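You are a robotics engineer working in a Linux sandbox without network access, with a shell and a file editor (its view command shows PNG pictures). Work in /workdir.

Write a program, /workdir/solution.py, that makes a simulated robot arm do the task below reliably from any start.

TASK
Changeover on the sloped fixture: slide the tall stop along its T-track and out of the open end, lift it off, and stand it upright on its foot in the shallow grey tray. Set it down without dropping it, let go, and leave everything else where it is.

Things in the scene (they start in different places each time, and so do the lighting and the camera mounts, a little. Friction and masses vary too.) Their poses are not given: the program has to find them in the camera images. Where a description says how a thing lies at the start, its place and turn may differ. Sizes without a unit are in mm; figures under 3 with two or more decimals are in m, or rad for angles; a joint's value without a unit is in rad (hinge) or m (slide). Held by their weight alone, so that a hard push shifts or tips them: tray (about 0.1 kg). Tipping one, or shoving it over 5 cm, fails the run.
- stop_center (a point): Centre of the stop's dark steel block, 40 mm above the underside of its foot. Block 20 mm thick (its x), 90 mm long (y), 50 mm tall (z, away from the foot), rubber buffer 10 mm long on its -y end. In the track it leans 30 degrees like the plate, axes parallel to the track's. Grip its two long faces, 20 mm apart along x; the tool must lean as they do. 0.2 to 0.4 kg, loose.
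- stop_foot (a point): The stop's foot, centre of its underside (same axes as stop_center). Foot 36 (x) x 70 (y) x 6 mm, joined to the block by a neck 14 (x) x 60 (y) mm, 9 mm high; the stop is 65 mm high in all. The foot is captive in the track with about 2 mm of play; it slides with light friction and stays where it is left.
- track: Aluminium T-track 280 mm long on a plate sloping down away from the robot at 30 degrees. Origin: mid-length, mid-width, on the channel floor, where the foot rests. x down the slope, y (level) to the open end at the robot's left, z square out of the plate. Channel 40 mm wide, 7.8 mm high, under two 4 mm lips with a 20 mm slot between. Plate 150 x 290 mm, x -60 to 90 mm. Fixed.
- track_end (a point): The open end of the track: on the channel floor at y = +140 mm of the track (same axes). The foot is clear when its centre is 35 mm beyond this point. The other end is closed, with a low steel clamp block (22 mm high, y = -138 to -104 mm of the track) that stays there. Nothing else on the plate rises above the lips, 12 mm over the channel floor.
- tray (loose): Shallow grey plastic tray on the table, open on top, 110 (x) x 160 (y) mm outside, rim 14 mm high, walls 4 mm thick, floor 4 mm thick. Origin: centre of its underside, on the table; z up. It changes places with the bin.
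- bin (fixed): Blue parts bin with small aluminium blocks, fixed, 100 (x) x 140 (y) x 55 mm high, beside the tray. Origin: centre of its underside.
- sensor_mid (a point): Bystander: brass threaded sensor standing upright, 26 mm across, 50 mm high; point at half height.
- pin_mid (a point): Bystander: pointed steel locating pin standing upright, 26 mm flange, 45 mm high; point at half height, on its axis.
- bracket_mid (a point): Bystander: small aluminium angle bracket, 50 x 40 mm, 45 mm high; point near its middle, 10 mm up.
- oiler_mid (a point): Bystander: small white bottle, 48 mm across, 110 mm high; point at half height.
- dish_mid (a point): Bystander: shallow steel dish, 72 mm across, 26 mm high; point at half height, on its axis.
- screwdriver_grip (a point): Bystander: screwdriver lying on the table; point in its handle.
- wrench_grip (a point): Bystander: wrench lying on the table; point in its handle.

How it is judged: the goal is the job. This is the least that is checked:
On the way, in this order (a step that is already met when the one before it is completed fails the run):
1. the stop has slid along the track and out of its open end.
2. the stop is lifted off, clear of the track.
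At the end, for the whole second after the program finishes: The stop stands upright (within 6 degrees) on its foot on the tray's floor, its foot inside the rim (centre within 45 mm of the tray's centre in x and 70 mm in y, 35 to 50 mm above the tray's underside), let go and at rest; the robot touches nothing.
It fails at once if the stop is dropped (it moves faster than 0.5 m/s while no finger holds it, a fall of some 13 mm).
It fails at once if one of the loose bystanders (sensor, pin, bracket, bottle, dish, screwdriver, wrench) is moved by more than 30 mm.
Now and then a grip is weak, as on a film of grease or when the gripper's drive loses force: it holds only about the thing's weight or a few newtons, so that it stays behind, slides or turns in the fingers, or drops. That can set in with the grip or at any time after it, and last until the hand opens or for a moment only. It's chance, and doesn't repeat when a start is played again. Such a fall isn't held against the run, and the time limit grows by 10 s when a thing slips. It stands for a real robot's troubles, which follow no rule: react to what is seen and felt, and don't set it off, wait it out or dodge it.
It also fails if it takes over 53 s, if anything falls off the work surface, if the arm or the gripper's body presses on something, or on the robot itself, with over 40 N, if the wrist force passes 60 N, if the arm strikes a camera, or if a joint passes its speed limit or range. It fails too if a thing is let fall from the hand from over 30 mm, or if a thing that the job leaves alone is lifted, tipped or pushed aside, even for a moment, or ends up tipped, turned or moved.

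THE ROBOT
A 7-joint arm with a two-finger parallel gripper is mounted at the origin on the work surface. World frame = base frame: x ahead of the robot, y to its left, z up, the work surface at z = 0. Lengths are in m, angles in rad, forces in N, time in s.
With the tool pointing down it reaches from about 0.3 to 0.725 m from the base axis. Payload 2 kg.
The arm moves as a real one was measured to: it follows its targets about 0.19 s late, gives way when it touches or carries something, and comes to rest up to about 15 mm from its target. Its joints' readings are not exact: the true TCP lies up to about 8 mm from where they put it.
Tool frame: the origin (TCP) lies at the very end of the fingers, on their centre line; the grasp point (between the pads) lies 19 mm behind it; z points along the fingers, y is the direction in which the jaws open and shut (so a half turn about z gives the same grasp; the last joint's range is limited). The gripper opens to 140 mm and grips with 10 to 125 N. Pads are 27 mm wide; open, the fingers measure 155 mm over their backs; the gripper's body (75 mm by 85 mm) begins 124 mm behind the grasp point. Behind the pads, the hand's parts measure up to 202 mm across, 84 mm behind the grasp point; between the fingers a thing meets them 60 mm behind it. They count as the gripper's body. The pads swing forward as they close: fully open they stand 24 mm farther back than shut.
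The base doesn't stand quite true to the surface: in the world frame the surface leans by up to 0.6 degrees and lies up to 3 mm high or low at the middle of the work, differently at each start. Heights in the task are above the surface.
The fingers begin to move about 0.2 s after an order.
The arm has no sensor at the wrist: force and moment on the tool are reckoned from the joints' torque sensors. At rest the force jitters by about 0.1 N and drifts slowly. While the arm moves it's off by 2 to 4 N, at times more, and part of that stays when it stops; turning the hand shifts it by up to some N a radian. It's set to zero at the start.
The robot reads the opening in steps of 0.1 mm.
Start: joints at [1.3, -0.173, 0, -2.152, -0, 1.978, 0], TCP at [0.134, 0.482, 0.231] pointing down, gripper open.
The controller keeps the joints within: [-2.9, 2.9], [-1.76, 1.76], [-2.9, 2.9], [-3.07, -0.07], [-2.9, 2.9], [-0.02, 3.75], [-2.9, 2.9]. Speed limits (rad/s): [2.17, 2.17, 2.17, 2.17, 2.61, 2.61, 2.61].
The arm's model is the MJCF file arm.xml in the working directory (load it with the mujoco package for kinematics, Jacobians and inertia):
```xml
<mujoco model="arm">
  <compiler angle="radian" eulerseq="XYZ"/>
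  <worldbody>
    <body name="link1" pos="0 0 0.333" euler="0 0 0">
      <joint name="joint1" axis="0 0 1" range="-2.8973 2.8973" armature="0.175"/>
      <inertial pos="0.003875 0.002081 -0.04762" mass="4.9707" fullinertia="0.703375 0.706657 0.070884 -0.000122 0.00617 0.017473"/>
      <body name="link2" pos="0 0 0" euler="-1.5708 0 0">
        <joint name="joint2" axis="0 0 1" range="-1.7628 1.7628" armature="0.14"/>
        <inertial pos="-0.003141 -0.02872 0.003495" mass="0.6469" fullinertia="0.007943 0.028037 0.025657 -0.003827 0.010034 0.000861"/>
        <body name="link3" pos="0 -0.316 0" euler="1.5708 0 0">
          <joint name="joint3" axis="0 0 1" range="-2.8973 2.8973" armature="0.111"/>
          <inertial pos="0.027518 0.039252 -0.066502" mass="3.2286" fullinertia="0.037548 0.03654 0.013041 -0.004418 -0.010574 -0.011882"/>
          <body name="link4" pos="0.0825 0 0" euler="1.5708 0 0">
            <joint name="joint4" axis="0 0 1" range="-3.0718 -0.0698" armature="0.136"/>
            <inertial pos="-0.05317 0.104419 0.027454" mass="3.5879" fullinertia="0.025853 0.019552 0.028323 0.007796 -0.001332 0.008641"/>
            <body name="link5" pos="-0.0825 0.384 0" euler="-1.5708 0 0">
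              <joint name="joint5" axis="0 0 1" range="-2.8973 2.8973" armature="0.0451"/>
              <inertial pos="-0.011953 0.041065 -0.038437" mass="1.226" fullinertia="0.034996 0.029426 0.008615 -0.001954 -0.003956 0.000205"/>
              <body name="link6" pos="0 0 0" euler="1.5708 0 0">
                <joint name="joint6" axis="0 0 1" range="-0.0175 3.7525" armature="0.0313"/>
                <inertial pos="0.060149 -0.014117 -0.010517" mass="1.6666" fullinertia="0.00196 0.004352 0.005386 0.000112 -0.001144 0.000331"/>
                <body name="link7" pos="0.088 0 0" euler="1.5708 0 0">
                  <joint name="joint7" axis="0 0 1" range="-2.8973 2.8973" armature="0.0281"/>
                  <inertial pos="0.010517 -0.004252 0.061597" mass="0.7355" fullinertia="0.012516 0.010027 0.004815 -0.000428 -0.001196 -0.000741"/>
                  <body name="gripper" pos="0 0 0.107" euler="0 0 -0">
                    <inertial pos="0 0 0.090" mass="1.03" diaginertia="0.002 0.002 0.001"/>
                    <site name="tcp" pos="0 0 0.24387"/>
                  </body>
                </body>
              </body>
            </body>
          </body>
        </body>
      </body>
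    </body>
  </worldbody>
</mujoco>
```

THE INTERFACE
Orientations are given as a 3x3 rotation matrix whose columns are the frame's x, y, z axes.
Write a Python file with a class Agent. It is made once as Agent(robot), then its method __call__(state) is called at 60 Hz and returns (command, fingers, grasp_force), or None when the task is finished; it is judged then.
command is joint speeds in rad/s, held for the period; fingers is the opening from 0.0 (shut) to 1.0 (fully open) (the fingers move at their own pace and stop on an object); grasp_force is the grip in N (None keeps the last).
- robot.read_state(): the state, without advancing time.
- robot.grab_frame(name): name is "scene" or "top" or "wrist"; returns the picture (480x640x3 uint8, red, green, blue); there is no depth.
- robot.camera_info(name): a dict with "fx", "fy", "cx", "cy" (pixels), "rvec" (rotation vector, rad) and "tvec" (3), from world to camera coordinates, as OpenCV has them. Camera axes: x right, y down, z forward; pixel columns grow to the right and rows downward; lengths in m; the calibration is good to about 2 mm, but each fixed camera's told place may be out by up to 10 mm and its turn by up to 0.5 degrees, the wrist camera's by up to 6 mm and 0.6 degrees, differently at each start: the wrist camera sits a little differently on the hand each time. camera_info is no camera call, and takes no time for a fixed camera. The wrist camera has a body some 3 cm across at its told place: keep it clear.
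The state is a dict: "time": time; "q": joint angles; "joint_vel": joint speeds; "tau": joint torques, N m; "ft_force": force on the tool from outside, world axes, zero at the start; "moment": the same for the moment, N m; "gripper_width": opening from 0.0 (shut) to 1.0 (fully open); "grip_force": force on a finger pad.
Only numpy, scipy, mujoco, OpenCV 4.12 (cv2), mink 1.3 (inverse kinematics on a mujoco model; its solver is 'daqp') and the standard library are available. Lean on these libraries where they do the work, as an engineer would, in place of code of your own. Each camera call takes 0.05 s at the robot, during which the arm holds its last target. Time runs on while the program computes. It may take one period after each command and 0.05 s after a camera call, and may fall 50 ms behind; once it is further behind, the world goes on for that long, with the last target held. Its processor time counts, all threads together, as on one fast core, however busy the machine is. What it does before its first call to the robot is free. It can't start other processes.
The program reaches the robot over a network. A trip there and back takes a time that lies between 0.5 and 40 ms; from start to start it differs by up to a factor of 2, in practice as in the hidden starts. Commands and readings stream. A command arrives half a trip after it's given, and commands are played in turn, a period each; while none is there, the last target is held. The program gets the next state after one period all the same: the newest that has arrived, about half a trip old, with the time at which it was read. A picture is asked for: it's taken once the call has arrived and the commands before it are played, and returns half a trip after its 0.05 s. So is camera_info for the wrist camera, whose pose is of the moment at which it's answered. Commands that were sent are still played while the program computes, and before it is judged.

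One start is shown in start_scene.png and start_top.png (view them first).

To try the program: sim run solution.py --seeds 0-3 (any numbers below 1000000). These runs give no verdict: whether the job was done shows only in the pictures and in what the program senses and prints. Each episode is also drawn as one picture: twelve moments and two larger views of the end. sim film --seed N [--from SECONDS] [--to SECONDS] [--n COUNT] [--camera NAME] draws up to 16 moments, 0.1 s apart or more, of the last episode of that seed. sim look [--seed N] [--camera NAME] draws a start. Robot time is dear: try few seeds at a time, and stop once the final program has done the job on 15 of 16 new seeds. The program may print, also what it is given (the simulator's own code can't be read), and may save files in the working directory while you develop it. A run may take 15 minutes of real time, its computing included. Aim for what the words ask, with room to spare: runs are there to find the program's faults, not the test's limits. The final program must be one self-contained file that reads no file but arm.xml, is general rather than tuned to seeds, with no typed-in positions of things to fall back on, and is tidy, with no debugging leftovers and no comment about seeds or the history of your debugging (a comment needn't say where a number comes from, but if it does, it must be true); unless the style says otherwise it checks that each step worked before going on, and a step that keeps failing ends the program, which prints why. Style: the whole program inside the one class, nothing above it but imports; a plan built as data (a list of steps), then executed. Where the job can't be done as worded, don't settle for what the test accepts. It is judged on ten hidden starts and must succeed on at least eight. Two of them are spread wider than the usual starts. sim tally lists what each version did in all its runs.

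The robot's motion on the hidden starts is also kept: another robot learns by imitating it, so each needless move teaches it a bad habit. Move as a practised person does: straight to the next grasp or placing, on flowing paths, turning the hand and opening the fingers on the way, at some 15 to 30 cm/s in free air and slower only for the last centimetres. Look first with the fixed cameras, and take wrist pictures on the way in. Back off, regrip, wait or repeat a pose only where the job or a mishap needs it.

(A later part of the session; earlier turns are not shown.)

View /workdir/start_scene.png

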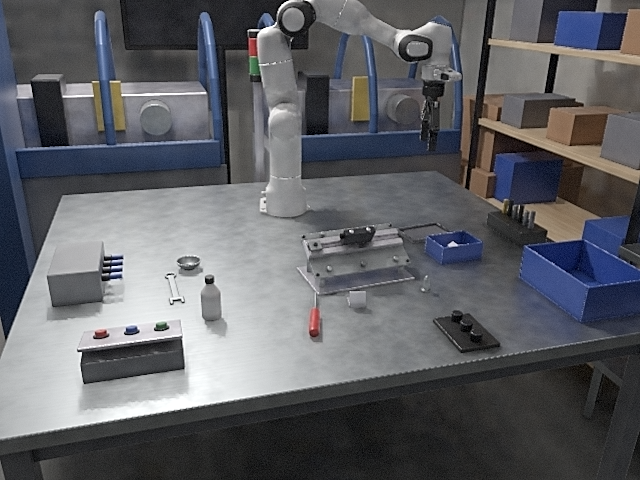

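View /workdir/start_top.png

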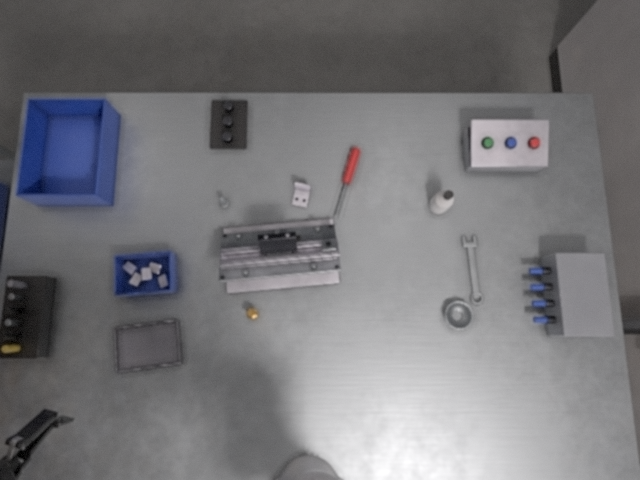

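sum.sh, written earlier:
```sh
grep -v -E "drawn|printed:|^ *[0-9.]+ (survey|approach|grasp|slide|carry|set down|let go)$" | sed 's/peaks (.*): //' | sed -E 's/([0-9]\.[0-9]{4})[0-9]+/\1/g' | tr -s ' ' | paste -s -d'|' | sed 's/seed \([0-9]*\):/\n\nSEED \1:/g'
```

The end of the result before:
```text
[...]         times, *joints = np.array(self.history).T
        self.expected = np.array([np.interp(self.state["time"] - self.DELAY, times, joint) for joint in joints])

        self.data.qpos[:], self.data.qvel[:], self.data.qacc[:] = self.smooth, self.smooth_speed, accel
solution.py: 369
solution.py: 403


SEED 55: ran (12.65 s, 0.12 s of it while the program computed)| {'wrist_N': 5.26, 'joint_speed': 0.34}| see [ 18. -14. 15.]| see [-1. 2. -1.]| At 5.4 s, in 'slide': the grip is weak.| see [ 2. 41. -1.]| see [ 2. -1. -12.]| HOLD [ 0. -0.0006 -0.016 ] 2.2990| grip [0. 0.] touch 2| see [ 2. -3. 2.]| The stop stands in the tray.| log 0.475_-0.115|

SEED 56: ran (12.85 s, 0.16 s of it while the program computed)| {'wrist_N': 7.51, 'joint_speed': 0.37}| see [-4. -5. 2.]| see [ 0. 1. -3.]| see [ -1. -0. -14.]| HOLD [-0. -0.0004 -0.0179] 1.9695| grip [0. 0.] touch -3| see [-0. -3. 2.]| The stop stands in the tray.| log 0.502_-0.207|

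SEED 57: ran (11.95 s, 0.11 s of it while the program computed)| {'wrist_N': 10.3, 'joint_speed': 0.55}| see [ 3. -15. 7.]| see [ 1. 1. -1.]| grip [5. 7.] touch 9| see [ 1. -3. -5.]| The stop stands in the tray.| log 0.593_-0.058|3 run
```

```bash
cd /workdir && cat -n solution.py | sed -n 1,380p
```

```bash
cd /workdir && cat -n solution.py | sed -n 381,800p; cat dev/sum.sh
```

```text
     1	from collections import deque
     2	
     3	import cv2
     4	import mink
     5	import mujoco
     6	import numpy as np
     7	from scipy.interpolate import BSpline
     8	from scipy.optimize import least_squares
     9	from scipy.spatial.transform import Rotation
    10	
    11	
    12	class Agent:
    13	    """Slides the stop out of its T-track and stands it in the tray.
    14	
    15	    A hand pose is (x, y, z, yaw, lean, swing): the grasp point, then Z-Y-X Euler angles of a frame
    16	    whose x is the jaw axis and whose z points up the tool. Swing turns the tool about the jaw axis,
    17	    so the pads stay flat on the stop's faces. A camera is (K, R, t), world to image.
    18	    """
    19	
    20	    DT = 1 / 60
    21	    RETRIES = 3
    22	    # Arm and hand.
    23	    TOOL_AXES = np.array([[0., 1, 0], [1, 0, 0], [0, 0, -1]])
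    24	    TIP = 0.019  # grasp point to TCP
    25	    SHOULDER = np.array([0, 0, 0.333])
    26	    HAND_LENGTH, WRIST_OFFSET = 0.332, 0.088  # grasp point to joint 7, and joint 7 to the wrist
    27	    EASY_REACH, FULL_REACH = 0.703, 0.709  # shoulder to wrist; 0.719 with the elbow straight
    28	    # The arm's spring, damper, friction and delay, fitted to logged motion.
    29	    JOINT_SPRING, FLANGE_SPRING = np.array([28, 31, 32, 18, 39, 30, 6.]), np.repeat([420., 16], 3)
    30	    JOINT_DAMPER, FLANGE_DAMPER = np.array([4.2, 6.7, 3.8, 4.7, 4, 3, 0.6]), np.repeat([42., 3.3], 3)
    31	    FRICTION = np.array([0.6, 1.2, 0.45, 0.7, 1.0, 0.8, 0.2])
    32	    DELAY = 0.085
    33	    ACCEL = 0.5
    34	    STROKE = 0.14
    35	    OPENING = 0.056
    36	    # Fixture and stop, in the track's axes.
    37	    SLOPE = np.radians(30)
    38	    TRACK_HEIGHT = 0.092  # of its origin above the table
    39	    DARK_SCREWS = np.array([[-50, 135, 0], [-50, -135, 0], [80, 135, 0], [80, -135, 0], [0, -121, 24]]) / 1000
    40	    BRIGHT_BOLTS = np.array([[71, 100, 5], [71, -100, 5], [-46, 80, 6], [-46, -80, 6]]) / 1000
    41	    STOP_SCREWS = np.array([[0, -25, 26], [0, 25, 26]]) / 1000  # from the stop's centre
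    42	    SCREW_RADIUS = 0.005
    43	    CENTRE_HEIGHT = 0.040
    44	    GRIP_ABOVE_CENTRE = 0.004
    45	    HALF_FOOT = np.array([0.018, 0.035])
    46	    CLEAR = 0.194  # the slide ends here, with the foot well past the lips
    47	    # Tray.
    48	    TRAY_FLOOR = 0.004
    49	    HALF_TRAY_FLOOR = np.array([0.051, 0.076])
    50	
    51	    class Setback(Exception):
    52	        """A step's check failed; `resume` names the step to go on from, or is None if there is none."""
    53	
    54	        def __init__(self, why, resume):
    55	            super().__init__(why)
    56	            self.resume = resume
    57	
    58	    def __init__(self, robot):
    59	        self.robot = robot
    60	        self.model = mujoco.MjModel.from_xml_path("arm.xml")
    61	        self.model.jnt_range[:] += [0.08, -0.08]
    62	        self.model.jnt_range[3, 1] = -0.62  # short of the straight elbow
    63	        self.model.opt.gravity[:] = 0
    64	        self.data = mujoco.MjData(self.model)
    65	        self.config = mink.Configuration(self.model)
    66	        self.hand_task = mink.FrameTask("tcp", "site", position_cost=1.0, orientation_cost=0.3)
    67	        self.posture_task = mink.PostureTask(self.model, cost=np.array([0, 0, 6, 1.5, 2, 0, 0]) / 1000)
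    68	        self.posture_task.set_target(np.array([0, 0, 0, -3.0, 0, 0, 0]))  # elbow up and bent
    69	        self.limits = [mink.ConfigurationLimit(self.model)]
    70	
    71	        self.state = robot.read_state()
    72	        self.force = np.zeros(3)
    73	        self.reference, self.smooth, self.target = np.tile(self.state["q"], (3, 1))
    74	        self.smooth_speed, self.lead, self.trim = np.zeros((3, 7))
    75	        self.history = deque([(self.state["time"], *self.reference)], maxlen=30)
    76	        self.speed = self.payload = self.load = self.pictured = 0.0
    77	        self.guide = None  # in contact: the direction in which the hand is still free to move
    78	        self.opening, self.grip = self.STROKE, 40.0
    79	
    80	        # Each step: its name, its action and the step that follows when it has worked.
    81	        self.plan = [
    82	            ("survey", self.survey, "approach"),
    83	            ("approach", self.approach, "grasp"),
    84	            ("grasp", self.grasp, "slide"),
    85	            ("slide", self.slide, "carry"),
    86	            ("carry", self.carry, "set down"),
    87	            ("set down", self.set_down, "let go"),
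    88	            ("let go", self.let_go, "done"),
    89	            # Only after a setback:
    90	            ("regrip", self.regrip, "grasp"),
    91	            ("search", self.search, "pick up"),
    92	            ("pick up", self.pick_up, "carry"),
    93	        ]
    94	        self.motion = self.execute()
    95	
    96	    def __call__(self, state):
    97	        self.state = state
    98	        self.force += 0.3 * (state["ft_force"] - self.force)
    99	        if next(self.motion, "finished") == "finished":
   100	            return None
   101	        return self.servo(), self.opening / self.STROKE, self.grip
   102	
   103	    def execute(self):
   104	        """Runs the plan, yielding once per period. An action may return the name of another step to follow."""
   105	        steps = {name: (action, following) for name, action, following in self.plan}
   106	        setbacks = dict.fromkeys(steps, 0)
   107	        name = self.plan[0][0]
   108	        while name != "done":
   109	            action, following = steps[name]
   110	            try:
   111	                following = (yield from action()) or following
   112	            except self.Setback as setback:
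   113	                setbacks[name] += 1
   114	                print(f"At {self.state['time']:.1f} s, in '{name}': {setback}.")
   115	                if setback.resume is None or setbacks[name] > self.RETRIES:
   116	                    print(f"Giving up in '{name}'.")
   117	                    return
   118	                following = setback.resume
   119	            name = following
   120	        print("The stop stands in the tray.")
   121	
   122	    # ---------------------------------------------------------------- steps
   123	
   124	    def survey(self):
   125	        """Finds fixture, stop and tray from above."""
   126	        K, R, t = self.camera(self.robot.camera_info("wrist"))
   127	        point, axes = self.hand()
   128	        self.mount = K, R @ axes, R @ point + t
   129	        image, camera = self.robot.grab_frame("top"), self.camera(self.robot.camera_info("top"))
   130	        self.origin, self.yaw = self.find_fixture(image, camera)
   131	        self.track = self.turn([self.yaw, self.SLOPE, 0])
   132	        self.floor = self.TRAY_FLOOR
   133	        self.along = self.find_stop_from_above(image, camera)
   134	        self.tray = self.find_tray(image, camera, self.origin[:2] + [-0.05, 0.35], 0.38)
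   135	        if self.tray is None:
   136	            raise self.Setback("the tray is not in the picture", "survey")
   137	        yield
   138	
   139	    def approach(self):
   140	        """One sweep to the stop, corrected by wrist pictures on the way in."""
   141	        self.opening, self.guide = self.OPENING, None
   142	        self.choose_grip()
   143	        start, surveyed = self.pose(self.reference), self.origin
   144	        progress, sighted, surest = 0.0, False, 0.5
   145	        for distance in (0.15, 0.07):
   146	            progress = yield from self.follow(
   147	                self.route(self.way_in(start), progress), 0.28, slow_end=0.02,
   148	                done=lambda: self.left < 0.045 or (self.left < distance and self.in_view()))
   149	            image, camera = self.wrist_picture()
   150	            centre = self.stop_centre(self.along)
   151	            seen = self.locate_stop(image, camera, centre, self.track, 0.03 if sighted else 0.05)
   152	            if seen:
   153	                sighted, self.origin = True, self.origin + seen[0] - centre
   154	                shift, certainty = self.find_track_shift(image, camera)
   155	                if certainty > surest:
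   156	                    surest = certainty
   157	                    self.origin, self.along = self.origin + shift * self.track[:, 1], self.along - shift
   158	                self.choose_grip()
   159	        if not sighted:
   160	            raise self.Setback("the wrist camera does not see the stop", "approach")
   161	        # Half of the cameras' disagreement about the fixture is put down to the top one, which placed the tray.
   162	        self.tray[:2] += (self.origin - surveyed)[:2] / 2
   163	        self.floor = self.origin[2] - self.TRACK_HEIGHT + self.TRAY_FLOOR
   164	        yield from self.follow(self.route(self.way_in(start), progress), 0.28, slow_end=0.02)
   165	
   166	    def grasp(self):
   167	        """Grips the stop in the track; lightly if the hand leans less than it does, so that it won't bind."""
   168	        force = 22.0 if self.SLOPE - self.lean > np.radians(4) else 40.0
   169	        if not (yield from self.close(force, self.grip_rise(), self.swing, self.track[:, 1])):
   170	            raise self.Setback("the fingers did not close on the stop", "regrip")
   171	
   172	    def slide(self):
   173	        """Draws the stop out of the track, checking the hold while the lips would still keep it."""
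   174	        start, direction = self.pose(self.reference), self.track[:, 1]
   175	        distance = self.CLEAR - self.along
   176	        poses = start + np.outer(np.linspace(0, distance, 6), np.r_[direction, 0, 0, 0])
   177	        progress, checkpoint = 0.0, min(0.065, distance - 0.012)
   178	        if checkpoint > 0.046:
   179	            progress = yield from self.follow(self.route(poses), 0.15,
   180	                                              done=lambda: self.left < checkpoint or not self.holding())
   181	            if not self.holding() or self.weak() or self.slipped(self.wrist_picture()[0]):
   182	                raise self.Setback("the grip is weak", "regrip")
   183	        yield from self.follow(self.route(poses, progress), 0.15, end_speed=0.04, done=lambda: not self.holding())
   184	        yield from self.wait(1.0, lambda: (poses[-1, :3] - self.hand()[0]) @ direction < 0.012)
   185	        if not self.holding():
   186	            raise self.Setback("the stop has left the hand", "search")
   187	
   188	    def carry(self):
   189	        """Lifts the stop off and turns it upright on the way to the tray."""
   190	        self.guide, self.grip, self.payload = None, max(self.grip, 60.0), 3.0
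   191	        start, pull = self.pose(self.reference), self.force[2]
   192	        upright = self.turn([start[3], start[4], 0])
   193	
   194	        def way():
   195	            end = self.hover_pose()
   196	            lifted = np.r_[start[:3] + upright @ [-0.005, 0.005, 0.07], start[3:] * [1, 0.8, 1]]
   197	            apex = np.r_[start[:3] + upright @ [-0.01, 0.03, 0.1], (start[3:] + end[3:]) / 2]
   198	            over = np.r_[end[:2], self.floor + 0.17, end[3:]]
   199	            return [start, lifted, apex, over, end + [0, 0, 0.04, 0, 0, 0], end]
   200	
   201	        def caught():
   202	            return self.force[2] < pull - 13 and np.linalg.norm(self.hand()[0] - start[:3]) < 0.025
   203	
   204	        progress = yield from self.follow(self.route(way()), 0.25,
   205	                                          done=lambda: self.left < 0.08 or caught() or self.lost())
   206	        if caught():
   207	            self.reference, self.payload = self.solve(start, self.reference), 0.0
   208	            self.guide, self.along = self.track[:, 1], self.CLEAR - 0.02
   209	            yield from self.wait(0.5)
   210	            raise self.Setback("the foot is still under the lips", "slide")
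   211	        if self.holding():
   212	            image, _ = self.wrist_picture()
   213	            if self.slipped(image):
   214	                self.measure_hold(image)
   215	            yield from self.follow(self.route(way(), progress), 0.25, end_speed=0.04, done=self.lost)
   216	        if not self.holding():
   217	            raise self.Setback("the stop has left the hand", "search")
   218	
   219	    def set_down(self):
   220	        """Lowers the stop until the tray bears it."""
   221	        start, forces = self.pose(self.reference), []
   222	
   223	        def landed():
   224	            forces.append(self.force[2])
   225	            held_up = self.hand()[0][2] - self.hand(self.expected)[0][2]
   226	            return self.force[2] > min(forces) + 5 and held_up > 0.002
   227	
   228	        yield from self.follow(self.route([start, start - [0, 0, 0.04, 0, 0, 0]]), 0.04,
   229	                               done=lambda: landed() or self.lost())
   230	        borne = landed()
   231	        self.reference, self.speed, self.payload = np.array(self.state["q"]), 0.0, 0.0
   232	        if not self.holding():
   233	            raise self.Setback("the stop has left the hand", "search")
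   234	        if not borne:
   235	            raise self.Setback("the tray's floor was not felt", "set down")
   236	        self.guide = np.zeros(3)
   237	
   238	    def let_go(self):
   239	        """Opens, rises clear and looks whether the stop stands in the tray."""
   240	        point, axes = self.hand()
   241	        self.opening = self.OPENING
   242	        yield from self.wait(1.5, lambda: self.width() > 0.03)
   243	        self.guide = None
   244	        start = self.pose(self.reference)
   245	        yield from self.follow(self.route([start, start + [0, 0, 0.09, 0, 0, 0]]), 0.2)
   246	        seen = self.locate_stop(*self.wrist_picture(), point + axes @ self.held[0],
   247	                                self.turn([self.tray[2], 0, 0]), 0.04)
   248	        if not (seen and self.in_tray(*seen)):
   249	            raise self.Setback("the stop is not seen standing in the tray", "search")
   250	
   251	    def regrip(self):
   252	        """Opens the hand and goes back along the track to where the stop stayed."""
   253	        self.opening = self.OPENING
   254	        yield from self.wait(1.0, lambda: self.width() > self.OPENING - 0.005)
   255	        self.guide = None
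   256	        behind = (self.hand()[0] - self.origin) @ self.track[:, 1] - 0.04
   257	        if not self.find_stop_in_track(*self.wrist_picture(), behind):
   258	            raise self.Setback("the stop is not seen in the track", "search")
   259	        self.choose_grip()
   260	        yield from self.follow(self.route(np.linspace(self.pose(self.reference), self.grip_pose(), 4)), 0.15)
   261	
   262	    def search(self):
   263	        """Looks down from above for a stop that has left the hand: standing on its foot, or in the track."""
   264	        self.opening, self.guide, self.payload = self.STROKE, None, 0.0
   265	        spot = self.hand()[0][:2]
   266	        yield from self.wait(0.2)
   267	        for shift in ([0, 0.03], [0, 0.12], [0, -0.08]):
   268	            start = self.pose(self.reference)
   269	            vantage = np.r_[spot + shift, self.floor + 0.22, 0, 0, 0]
   270	            raised = np.r_[start[:2], max(start[2], vantage[2]), start[3:]]
   271	            yield from self.follow(self.route([start, raised, vantage]), 0.2)
   272	            yield from self.wait(0.3)
   273	            image, camera = self.wrist_picture()
   274	            tray = self.find_tray(cv2.GaussianBlur(image, (0, 0), 1.2), camera, self.tray[:2], 0.05)
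   275	            self.tray = self.tray if tray is None else tray
   276	            self.standing = self.find_standing_stop(image, camera, vantage[:2])
   277	            if self.standing:
   278	                return "done" if self.in_tray(*self.standing) else "pick up"
   279	            if any(self.find_stop_in_track(image, camera, along) for along in (0.11, -0.02)):
   280	                return "approach"
   281	        raise self.Setback("the stop is neither on its foot nor in the track", None)
   282	
   283	    def pick_up(self):
   284	        """Takes a standing stop from above, with one more look on the way down."""
   285	        self.opening = 0.048
   286	        start = self.pose(self.reference)
   287	
   288	        def way():
   289	            centre, axes = self.standing
   290	            goal = np.r_[centre + [0, 0, self.GRIP_ABOVE_CENTRE], np.arctan2(axes[1, 0], axes[0, 0]), 0, 0]
   291	            return [start, goal + [0, 0, 0.12, 0, 0, 0], goal + [0, 0, 0.06, 0, 0, 0], goal]
   292	
   293	        progress = yield from self.follow(self.route(way()), 0.2, slow_end=0.03, done=lambda: self.left < 0.06)
   294	        self.standing = self.locate_stop(*self.wrist_picture(), *self.standing, 0.025)
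   295	        if not self.standing:
   296	            raise self.Setback("the stop is not where it was seen", "search")
   297	        yield from self.follow(self.route(way(), progress), 0.2, slow_end=0.03)
   298	        if not (yield from self.close(60.0, self.GRIP_ABOVE_CENTRE, 0.0, np.zeros(3))):
   299	            raise self.Setback("the fingers did not close on the stop", "search")
   300	
   301	    # ---------------------------------------------------------------- the hold
   302	
   303	    def close(self, force, rise, swing, guide):
   304	        """Shuts the fingers and notes how the stop lies in them; returns whether they hold it."""
   305	        yield from self.wait(0.05)
   306	        self.opening, self.grip, self.guide, self.firm = 0.0, force, guide, force
   307	        yield from self.wait(1.2, lambda: self.holding() and not self.weak())
   308	        turn = self.turn([0, 0, -swing])
   309	        self.held = turn @ [0, 0, -rise], turn  # the stop's centre and axes in the hand's frame
   310	        self.as_gripped = self.cross_edges(self.wrist_picture()[0])
   311	        return self.holding()
   312	
   313	    def width(self):
   314	        return self.state["gripper_width"] * self.STROKE
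   315	
   316	    def holding(self):
   317	        return 0.014 < self.width() < 0.032
   318	
   319	    def weak(self):
   320	        return self.state["grip_force"] < 0.8 * self.firm
   321	
   322	    def lost(self):
   323	        """Whether the stop has left the fingers. While it has not, a fading grip is squeezed harder."""
   324	        if self.weak():
   325	            self.grip = 125.0
   326	        self.firm = max(self.firm, min(self.state["grip_force"], self.grip))
   327	        return not self.holding()
   328	
   329	    def slipped(self, image):
   330	        """Whether the stop's near end has moved in the wrist picture since it was gripped."""
   331	        u, v = self.project(self.mount, self.held[0] + self.held[1] @ self.STOP_SCREWS[0]).astype(int)
   332	        window = self.cross_edges(image)[v - 150:v + 80, u - 30:u + 30]
   333	        match = cv2.matchTemplate(window, self.as_gripped[v - 60:v + 20, u - 20:u + 20], cv2.TM_CCOEFF_NORMED)
   334	        in_place = match[90 - 6:90 + 7].max()
   335	        return in_place < 0.25 or match.max() > in_place + 0.1
   336	
   337	    def measure_hold(self, image):
   338	        """Finds how the stop lies in the fingers after a slip."""
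   339	        offset, turn = self.held
   340	        seen = self.locate_stop(image, self.mount, offset, turn, (0.01, 0.045), gripped=True)
   341	        if seen:
   342	            self.held = seen[0] * [0, 1, 1], self.turn([0, 0, np.arctan2(seen[1][2, 1], seen[1][1, 1])])
   343	
   344	    # ---------------------------------------------------------------- geometry
   345	
   346	    @staticmethod
   347	    def turn(angles):
   348	        return Rotation.from_euler("ZYX", angles).as_matrix()
   349	
   350	    def hand(self, q=None):
   351	        """Grasp point and hand axes at joints q (by default the measured ones)."""
   352	        self.data.qpos[:] = self.state["q"] if q is None else q
   353	        mujoco.mj_kinematics(self.model, self.data)
   354	        axes = self.data.site_xmat[0].reshape(3, 3) @ self.TOOL_AXES
   355	        return self.data.site_xpos[0] + self.TIP * axes[:, 2], axes
   356	
   357	    def pose(self, q=None):
   358	        point, axes = self.hand(q)
   359	        return np.r_[point, Rotation.from_matrix(axes).as_euler("ZYX")]
   360	
   361	    def stop_centre(self, along):
   362	        return self.origin + self.track @ [0, along, self.CENTRE_HEIGHT]
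   363	
   364	    def grip_rise(self):
   365	        """A swung or less leaning hand has a finger corner nearer the lips, so it grips higher."""
   366	        return self.GRIP_ABOVE_CENTRE + 0.025 * (self.SLOPE - self.lean) + 0.004 * abs(self.swing)
   367	
   368	    def grip_pose(self):
   369	        return np.r_[self.stop_centre(self.along) + self.grip_rise() * self.track[:, 2], self.yaw, self.lean, self.swing]
   370	
   371	    def way_in(self, start):
   372	        goal, side = self.grip_pose(), -0.4 * np.tan(self.swing)
   373	        above = goal + np.r_[self.track @ [0, 0.065 * side, 0.065], 0, 0, 0]
   374	        high = goal + np.r_[self.track @ [-0.01, 0.025 + 0.135 * side, 0.135], 0, 0, 0]
   375	        return [start, (start + high) / 2, high, above, goal]
   376	
   377	    def hover_pose(self):
   378	        """The hand pose that holds the stop upright just above the middle of the tray."""
   379	        offset, turn = self.held
   380	        axes = self.turn([self.tray[2], 0, 0]) @ turn.T
```

```text
   381	        centre = np.r_[self.tray[:2], self.floor + self.CENTRE_HEIGHT + 0.017]
   382	        return np.r_[centre - axes @ offset, Rotation.from_matrix(axes).as_euler("ZYX")]
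   383	
   384	    def in_tray(self, centre, axes):
   385	        """Whether an upright stop has its whole foot inside the rim."""
   386	        tray = self.turn([self.tray[2], 0, 0])[:2, :2]
   387	        extent = abs((centre[:2] - self.tray[:2]) @ tray) + abs(tray.T @ axes[:2, :2]) @ self.HALF_FOOT
   388	        return bool((extent < self.HALF_TRAY_FLOOR - 0.004).all())
   389	
   390	    def stretch(self, point, angles):
   391	        """Least distance from shoulder to wrist with the hand at `point`, for each row of angles."""
   392	        arm = point - self.SHOULDER
   393	        axial = self.turn(angles)[..., 2] @ arm
   394	        return np.hypot(axial + self.HAND_LENGTH, np.sqrt(arm @ arm - axial ** 2) - self.WRIST_OFFSET)
   395	
   396	    def choose_grip(self):
   397	        """Square to the plate if the whole slide is in reach; else swung, and last of all leaning less."""
   398	        short, swing = (grid.ravel() for grid in np.meshgrid(np.arange(0, 20, 0.5), np.arange(-35, 36, 1.0)))
   399	        angles = np.c_[np.full(short.size, self.yaw), self.SLOPE - np.radians(short), np.radians(swing)]
   400	        stretch = np.maximum(*(self.stretch(self.stop_centre(y) + self.GRIP_ABOVE_CENTRE * self.track[:, 2], angles)
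   401	                               for y in (self.along, self.CLEAR)))
   402	        cost = ((swing / 15) ** 2 + (short / 2) ** 2
   403	                + (np.maximum(stretch - self.EASY_REACH, 0) / 0.003) ** 2 + 1e5 * np.maximum(stretch - self.FULL_REACH, 0))
   404	        self.lean, self.swing = angles[cost.argmin(), 1:]
   405	
   406	    # ---------------------------------------------------------------- motion
   407	
   408	    def solve(self, pose, seed):
   409	        """Joints for a hand pose; the lean gives way where the pose is out of reach."""
   410	        angles = pose[3:] - np.outer(np.linspace(0, 0.7, 71), [0, 1, 0])
   411	        stretch = np.minimum.accumulate(self.stretch(pose[:3], angles))
   412	        lean = np.interp(-self.FULL_REACH, -stretch, angles[:, 1])
   413	        axes = self.turn([pose[3], lean, pose[5]])
   414	        self.hand_task.set_target(mink.SE3.from_rotation_and_translation(
   415	            mink.SO3.from_matrix(axes @ self.TOOL_AXES), pose[:3] - self.TIP * axes[:, 2]))
   416	        self.config.update(seed)
   417	        for _ in range(30):
   418	            step = mink.solve_ik(self.config, [self.hand_task, self.posture_task], 1.0, "daqp",
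   419	                                 damping=1e-5, limits=self.limits)
   420	            size = np.abs(step).max()
   421	            self.config.integrate_inplace(step, 0.4 / max(size, 0.4))
   422	            if size < 5e-3:
   423	                break
   424	        return self.config.q.copy()
   425	
   426	    def route(self, poses, progress=0.0):
   427	        """Joint path: the B-spline over these poses, from `progress` on, joined to the reference."""
   428	        joints = [self.reference]
   429	        for pose in poses:
   430	            joints.append(self.solve(pose, joints[-1]))
   431	        degree = min(3, len(poses) - 1)
   432	        knots = np.r_[[0] * degree, np.linspace(0, 1, len(poses) - degree + 1), [1] * degree]
   433	        share = np.linspace(0, 1, 150)
   434	        progress = progress + (1 - progress) * share
   435	        path = BSpline(knots, np.array(joints[1:]), degree)(progress)
   436	        fade = np.clip(1 - share / 0.7, 0, 1)
   437	        return progress, path + np.outer(fade ** 2 * (3 - 2 * fade), self.reference - path[0])
   438	
   439	    def follow(self, route, cruise, slow_end=0.0, end_speed=0.01, done=None):
   440	        """Runs along a route to its end or until `done()`; returns the progress made.
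   441	
   442	        Meanwhile `self.left` is the distance still to go.
   443	        """
   444	        progress, path = route
   445	        travel = np.linalg.norm(np.diff([self.hand(q)[0] for q in path], axis=0), axis=1)
   446	        left = travel.sum() - np.r_[0, np.cumsum(travel)]
   447	        steps = np.maximum(travel, 0.22 * np.abs(np.diff(path, axis=0)).max(axis=1)) + 1e-9
   448	        length = np.r_[0, np.cumsum(steps)]
   449	        bend = np.abs(np.gradient(np.gradient(path, length, axis=0), length, axis=0)).max(axis=1)
   450	        limit = np.minimum(cruise, np.sqrt(2.5 / (bend + 1e-6)))
   451	        limit[left < slow_end] = np.minimum(limit[left < slow_end], 0.07)
   452	        limit[-1] = end_speed
   453	        braking = np.minimum.accumulate((limit ** 2 + 2 * self.ACCEL * length)[::-1])[::-1] - 2 * self.ACCEL * length
   454	        at, self.left = 0.0, left[0]
   455	        while at < length[-1] and not (done and done()):
   456	            self.speed = min(self.speed + self.ACCEL * self.DT, np.sqrt(np.interp(at, length, braking)))
   457	            at = min(at + self.speed * self.DT, length[-1])
   458	            self.reference = np.array([np.interp(at, length, joint) for joint in path.T])
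   459	            self.left = np.interp(at, length, left)
   460	            yield
   461	        return np.interp(at, length, progress)
   462	
   463	    def wait(self, seconds, done=None):
   464	        self.speed = 0.0
   465	        end = self.state["time"] + seconds
   466	        while self.state["time"] < end and not (done and done()):
   467	            yield
   468	
   469	    def servo(self):
   470	        """Joint speeds that make the soft arm follow the reference: inverse model plus integral trim."""
   471	        accel = 18 ** 2 * (self.reference - self.smooth) - 2 * 18 * self.smooth_speed
   472	        self.smooth_speed = self.smooth_speed + accel * self.DT
   473	        self.smooth = self.smooth + self.smooth_speed * self.DT
   474	        self.load += 0.1 * (self.payload - self.load)
   475	        now = self.robot.read_state()["time"]
   476	        self.history.append((now, *self.smooth))
   477	        times, *joints = np.array(self.history).T
   478	        self.expected = np.array([np.interp(self.state["time"] - self.DELAY, times, joint) for joint in joints])
   479	
   480	        self.data.qpos[:], self.data.qvel[:], self.data.qacc[:] = self.smooth, self.smooth_speed, accel
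   481	        mujoco.mj_inverse(self.model, self.data)
   482	        flange, tip = np.zeros((2, 6, 7))
   483	        mujoco.mj_jacBody(self.model, self.data, flange[:3], flange[3:], self.model.body("gripper").id)
   484	        mujoco.mj_jacSite(self.model, self.data, tip[:3], tip[3:], 0)
   485	        spring = np.diag(self.JOINT_SPRING) + flange.T * self.FLANGE_SPRING @ flange
   486	        damper = np.diag(self.JOINT_DAMPER) + flange.T * self.FLANGE_DAMPER @ flange
   487	        torque = (0.7 * self.data.qfrc_inverse + damper @ self.smooth_speed + self.load * tip[2]
   488	                  + self.FRICTION * np.tanh(self.smooth_speed / 0.04))
   489	        self.lead += 0.5 * (np.linalg.solve(spring, torque) - self.lead)
   490	
   491	        error = self.expected - self.state["q"]
   492	        if self.guide is not None:
   493	            # In contact only the free direction is trimmed, so that no force builds up.
   494	            twist = np.r_[self.guide * (self.guide @ tip[:3] @ error), np.zeros(3)]
   495	            yielding = np.linalg.solve(spring, tip.T)
   496	            error = yielding @ np.linalg.solve(tip @ yielding + 1e-5 * np.eye(6), twist)
   497	        if now > self.pictured + 0.35:  # the hold during a picture upsets the motion for a moment
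   498	            self.trim = np.clip(self.trim + 1.8 * self.DT * error, -0.05, 0.05)
   499	        command = (self.smooth + self.lead + self.trim - self.target) / self.DT
   500	        command *= 1.9 / max(np.abs(command).max(), 1.9)
   501	        self.target += command * self.DT
   502	        return command
   503	
   504	    # ---------------------------------------------------------------- vision
   505	
   506	    @staticmethod
   507	    def camera(info):
   508	        K = np.array([[info["fx"], 0, info["cx"]], [0, info["fy"], info["cy"]], [0, 0, 1]])
   509	        return K, cv2.Rodrigues(np.array(info["rvec"]))[0], np.array(info["tvec"])
   510	
   511	    @staticmethod
   512	    def project(camera, points):
   513	        K, R, t = camera
   514	        pixels = (points @ R.T + t) @ K.T
   515	        return pixels[..., :2] / pixels[..., 2:]
   516	
   517	    @staticmethod
   518	    def rectify(image, camera, corner, down, right, shape):
   519	        """Resamples the image on the plane of the points corner + row * down + column * right."""
   520	        K, R, t = camera
   521	        homography = K @ np.c_[R @ right, R @ down, R @ corner + t]
   522	        return cv2.warpPerspective(image, homography, shape[::-1], flags=cv2.INTER_LINEAR | cv2.WARP_INVERSE_MAP,
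   523	                                   borderMode=cv2.BORDER_REPLICATE)
   524	
   525	    @staticmethod
   526	    def shade(image):
   527	        return np.log(cv2.cvtColor(image, cv2.COLOR_RGB2GRAY).astype(np.float32) + 10)
   528	
   529	    def cross_edges(self, image):
   530	        """Edges that run across the picture, all at about the same strength."""
   531	        return np.tanh(cv2.Sobel(cv2.GaussianBlur(self.shade(image), (0, 0), 1.5), -1, 0, 1) / 0.4)
   532	
   533	    def spots(self, image):
   534	        """Strength of small dark and small bright round spots."""
   535	        shade = cv2.GaussianBlur(self.shade(image), (0, 0), 1.3)
   536	        xx, yy, xy = (cv2.Sobel(shade, -1, *order) / 4 for order in ((2, 0), (0, 2), (1, 1)))
   537	        mean, spread = (xx + yy) / 2, np.hypot((xx - yy) / 2, xy)
   538	        return np.maximum(mean - spread, 0), np.maximum(-mean - spread, 0)
   539	
   540	    def find_fixture(self, image, camera):
   541	        """Origin and yaw of the track, from the pattern of screws on its plate."""
   542	        cell, margin, shape = 0.0025, 68, (300, 420)
   543	        corner = np.array([0.15, -0.55, self.TRACK_HEIGHT])
   544	        dark, bright = self.spots(image)
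   545	        marks = []
   546	        for points, strength in ((self.DARK_SCREWS, dark), (self.BRIGHT_BOLTS, bright)):
   547	            strength = cv2.GaussianBlur(np.sqrt(np.minimum(strength / 0.03, 1)), (0, 0), 0.7)
   548	            for point in points @ self.turn([0, self.SLOPE, 0]).T:
   549	                marks.append((point, self.rectify(strength, camera, corner + [0, 0, point[2]],
   550	                                                  [cell, 0, 0], [0, cell, 0], shape)))
   551	        found = []
   552	        for yaw in np.radians(np.arange(-35, 36)):
   553	            axes, votes = self.turn([yaw, 0, 0]), 0
   554	            for point, plan in marks:
   555	                i, j = np.round((axes @ point)[:2] / cell).astype(int) + margin
   556	                votes = votes + plan[i:i + shape[0] - 2 * margin, j:j + shape[1] - 2 * margin]
   557	            _, score, _, (j, i) = cv2.minMaxLoc(votes)
   558	            found.append((score, corner[0] + (i + margin) * cell, corner[1] + (j + margin) * cell, yaw))
   559	        score, *guess = max(found)
   560	        if score < 3.8:
   561	            raise self.Setback("the fixture is not in the picture", "survey")
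   562	
   563	        def screws(p):
   564	            return self.project(camera, self.DARK_SCREWS @ self.turn([p[2], self.SLOPE, 0]).T
   565	                                + [p[0], p[1], self.TRACK_HEIGHT])
   566	
   567	        seen, offsets = [], np.arange(-2, 3)
   568	        for pixel in screws(guess):
   569	            patch = cv2.getRectSubPix(dark, (5, 5), tuple(pixel)) ** 2 + 1e-12
   570	            seen.append(pixel + np.array([patch.sum(0), patch.sum(1)]) @ offsets / patch.sum())
   571	        x, y, yaw = least_squares(lambda p: (screws(p) - seen).ravel(), guess, loss="soft_l1", f_scale=0.5).x
   572	        return np.array([x, y, self.TRACK_HEIGHT]), yaw
   573	
   574	    def find_stop_from_above(self, image, camera):
   575	        """How far along the track the stop is, from its dark face and two bright screws."""
   576	        cell = 0.002
   577	        face = self.rectify(self.shade(image), camera, self.origin + self.track @ [-0.008, -0.14, 0.025],
   578	                            2 * cell * self.track[:, 2], cell * self.track[:, 1], (9, 141))
   579	        contrast = np.correlate(face.mean(axis=0), np.r_[[1 / 12] * 6, [-1 / 45] * 45, [1 / 12] * 6], "valid")
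   580	        top = self.rectify(self.spots(image)[1], camera, self.origin + self.track @ [0, -0.14, 0.066],
   581	                           cell * self.track[:, 0], cell * self.track[:, 1], (3, 141)).max(axis=0)
   582	        score = contrast + 4 * np.sqrt(top[16:-40] * top[41:-15])
   583	        if score.max() < 0.15:
   584	            raise self.Setback("the stop is not on the track", "survey")
   585	        return -0.14 + (score.argmax() + 28.5) * cell
   586	
   587	    def find_tray(self, image, camera, middle, radius):
   588	        """The tray's (x, y, yaw) within `radius` of `middle`, or None: a thin rim round a plain floor."""
   589	        cell = 0.0025
   590	        half = int(radius / cell) + 36
   591	        within = cv2.circle(np.zeros((2 * half + 1,) * 2, np.uint8), (half, half), half - 36, 1, -1)
   592	        shade = cv2.GaussianBlur(self.shade(image), (0, 0), 0.6)
   593	
   594	        def lines(plan, axis):
   595	            plan = cv2.blur(plan, (1, 13) if axis else (13, 1))
   596	            before, after = np.roll(plan, 2, axis), np.roll(plan, -2, axis)
   597	            return np.sqrt(np.minimum(cv2.magnitude(2 * plan - before - after, (before - after) / 2), 0.25))
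   598	
   599	        found = []
   600	        for yaw in np.radians(np.arange(-30, 31, 2.5)):
   601	            down, right, _ = self.turn([yaw, 0, 0]).T * cell
   602	            corner = np.r_[middle, self.floor + 0.007] - half * (down + right)
   603	            plan = self.rectify(shade, camera, corner, down, right, within.shape)
   604	            lengthwise, crosswise = lines(plan, 0), lines(plan, 1)
   605	            long, short = cv2.blur(lengthwise, (45, 1)), cv2.blur(crosswise, (1, 27))
   606	            sides = np.array([np.roll(long, 21, 0), np.roll(long, -21, 0),
   607	                              np.roll(short, 31, 1), np.roll(short, -31, 1)])
   608	            clutter = cv2.blur(np.maximum(lengthwise, crosswise), (47, 27))
   609	            _, score, _, (j, i) = cv2.minMaxLoc((sides.mean(axis=0) + sides.min(axis=0)) / 2 - clutter, within)
   610	            found.append((score, *(corner + i * down + j * right)[:2], yaw))
   611	        score, *pose = max(found)
   612	        return np.array(pose) if score > 0.12 else None
   613	
   614	    def find_stop_in_track(self, image, camera, along):
   615	        """Looks for the stop in the track near `along`, and notes its place; returns whether it is there."""
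   616	        seen = self.locate_stop(image, camera, self.stop_centre(along), self.track, (0.02, 0.075))
   617	        if not seen:
   618	            return False
   619	        x, y, z = (seen[0] - self.stop_centre(0)) @ self.track
   620	        if np.hypot(x, z) > 0.02:
   621	            return False
   622	        self.along = y
   623	        return True
   624	
   625	    def find_track_shift(self, image, camera):
   626	        """How far along itself the track lies from where it was thought, and how clearly the screws say so."""
   627	        cell, votes = 0.002, 0
   628	        image = cv2.GaussianBlur(image, (0, 0), 1.0)
   629	        for screw in self.DARK_SCREWS:
   630	            corner = self.origin + self.track @ (screw - [8 * cell, 29 * cell, 0])
   631	            dark, _ = self.spots(self.rectify(image, camera, corner, cell * self.track[:, 1],
   632	                                              cell * self.track[:, 0], (59, 17)))
   633	            votes = votes + np.sqrt(np.minimum(dark[5:-5, 5:-5].max(axis=1) / 0.08, 1))
   634	        votes = np.convolve(votes, [0.25, 0.5, 0.25], "same")
   635	        best = votes.argmax()
   636	        return (best - 24) * cell, votes[best] - votes[abs(np.arange(len(votes)) - best) > 4].max()
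   637	
   638	    def wrist_camera(self, q):
   639	        point, axes = self.hand(q)
   640	        K, R, t = self.mount
   641	        return K, R @ axes.T, t - R @ axes.T @ point
   642	
   643	    def wrist_picture(self):
   644	        """A wrist picture and its camera, which is set back to the start of the call's 0.05 s."""
   645	        image = self.robot.grab_frame("wrist")
   646	        state = self.robot.read_state()
   647	        self.pictured = state["time"]
   648	        return image, self.wrist_camera(state["q"] - 0.05 * state["joint_vel"])
   649	
   650	    def in_view(self):
   651	        """Whether the stop's screws should be well inside the wrist picture."""
   652	        screws = self.stop_centre(self.along) + self.STOP_SCREWS @ self.track.T
   653	        return bool((abs(self.project(self.wrist_camera(self.state["q"]), screws) - [320, 240]) < [260, 205]).all())
   654	
   655	    def match_screws(self, shade, camera, centre, axes, span, depths):
   656	        """Score and centre of the best match for the stop's two bright screws.
   657	
   658	        They are sought within `span` (one length, or one each for x and y) of where `centre` and `axes`
   659	        put them, at `depths` times that distance from the camera.
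   660	        """
   661	        def relief(plan):
   662	            # Glare on the brushed top runs lengthwise, so only changes along it count.
   663	            plan = cv2.GaussianBlur(plan, (0, 0), 0.7)
   664	            return np.tanh((plan - cv2.blur(plan, (1, 21))) / 0.12)
   665	
   666	        cell = 0.001
   667	        across, along = np.broadcast_to(np.array(span) / cell, 2).astype(int)
   668	        template = np.zeros((77, 15), np.float32)
   669	        for row in (13, 63):
   670	            cv2.circle(template, (7, row), 5, 0.5, -1)
   671	        template = relief(template)
   672	        eye, rise = -camera[1].T @ camera[2], axes @ self.STOP_SCREWS.mean(axis=0)
   673	        found = []
   674	        for depth in depths:
   675	            corner = eye + depth * (centre + rise - eye) - axes @ [(across + 7) * cell, (along + 38) * cell, 0]
   676	            plan = self.rectify(shade, camera, corner, cell * axes[:, 1], cell * axes[:, 0],
   677	                                (2 * along + 77, 2 * across + 15))
   678	            plan = relief(plan)
   679	            likeness = cv2.matchTemplate(plan, template, cv2.TM_CCOEFF_NORMED)
   680	            contrast = cv2.matchTemplate(plan, template, cv2.TM_CCORR) / (template ** 2).sum()
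   681	            _, score, _, (j, i) = cv2.minMaxLoc(np.minimum(likeness, 1.5 * contrast))
   682	            found.append((score, corner + axes @ [(j + 7) * cell, (i + 38) * cell, 0] - rise))
   683	        return max(found, key=lambda match: match[0])
   684	
   685	    def locate_stop(self, image, camera, centre, axes, span, gripped=False):
   686	        """The stop's centre and axes, near those given, from the outlines of its two screws; or None."""
   687	        score, centre = self.match_screws(self.shade(image), camera, centre, axes, span, np.arange(0.86, 1.2, 0.03))
   688	        if score < (0.45 if gripped else 0.62):
   689	            return None
   690	        angles = np.linspace(0, 2 * np.pi, 32, endpoint=False)
   691	        spokes = np.tile(np.c_[np.cos(angles), np.sin(angles), 0 * angles], (2, 1))
   692	        hubs = np.repeat(self.STOP_SCREWS, len(angles), axis=0)
   693	        grey = cv2.cvtColor(image, cv2.COLOR_RGB2GRAY).astype(np.float32)
   694	        eye = -camera[1].T @ camera[2]
   695	
   696	        def frame(p):
   697	            return axes @ cv2.Rodrigues(np.array([p[4] if gripped else 0, 0, p[3]]))[0]
   698	
   699	        def misfit(p, rays):
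   700	            origin, directions = (eye - p[:3]) @ frame(p) - hubs, rays @ frame(p)
   701	            hits = origin - directions * (origin[:, 2] / directions[:, 2])[:, None]
   702	            radius = np.linalg.norm(hits, axis=1).reshape(2, 2, -1)
   703	            # In the hand the picture is sharp but a finger hides part of a screw. Elsewhere motion blur
   704	            # stretches the screws, which comparing opposite spokes cancels.
   705	            return 1000 * (radius - self.SCREW_RADIUS if gripped else (radius[:, 0] - radius[:, 1]) / 2).ravel()
   706	
   707	        pose = np.r_[centre, 0, 0] if gripped else np.r_[centre, 0]
   708	        leeway = np.array([0.03, 0.03, 0.03, 0.3, 0.6])[:len(pose)]
   709	        bounds = pose - leeway, pose + leeway
   710	        for band, tolerance in ((0.0025, 0.5), (0.0015, 0.15)) if gripped else ((0.003, 0.5),) * 2:
   711	            radii = self.SCREW_RADIUS + np.linspace(-band, band, 41)
   712	            points = pose[:3] + (hubs[:, None] + spokes[:, None] * radii[:, None]) @ frame(pose).T
   713	            profile = cv2.remap(grey, self.project(camera, points).astype(np.float32), None, cv2.INTER_CUBIC)
   714	            fall = np.maximum(profile[:, :-8] - profile[:, 8:], 0.1).astype(float) ** (8 if gripped else 2)
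   715	            outline = (points[:, 4:-4] * fall[..., None]).sum(axis=1) / fall.sum(axis=1)[:, None]
   716	            fit = least_squares(misfit, pose, args=(outline - eye,), bounds=bounds, x_scale=leeway,
   717	                                loss="cauchy", f_scale=tolerance, max_nfev=15, ftol=1e-4)
   718	            pose = fit.x
   719	        outlined = (np.abs(fit.fun) < 0.4).reshape(2, -1).mean(axis=1)
   720	        enough = outlined[0] > 0.7 and outlined[1] > 0.4 if gripped else outlined.mean() > 0.68
   721	        return (pose[:3], frame(pose)) if enough else None
   722	
   723	    def find_standing_stop(self, image, camera, middle):
   724	        """Centre and axes of the stop if it stands on its foot near `middle`, at any yaw; else None."""
   725	        shade, centre = self.shade(image), np.r_[middle, self.floor + self.CENTRE_HEIGHT]
   726	        turns = [self.turn([yaw, 0, 0]) for yaw in np.radians(np.arange(-120, 60, 5))]
   727	        matches = [self.match_screws(shade, camera, centre, axes, 0.17, [1.0]) for axes in turns]
   728	        best = np.argmax([score for score, _ in matches])
   729	        score, near = matches[best]
   730	        seen = score > 0.76 and self.locate_stop(image, camera, near, turns[best], 0.01)
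   731	        return seen if seen and abs(seen[0][2] - centre[2]) < 0.025 else None
grep -v -E "drawn|printed:|^ *[0-9.]+ (survey|approach|grasp|slide|carry|set down|let go)$" | sed 's/peaks (.*): //' | sed -E 's/([0-9]\.[0-9]{4})[0-9]+/\1/g' | tr -s ' ' | paste -s -d'|' | sed 's/seed \([0-9]*\):/\n\nSEED \1:/g'
```

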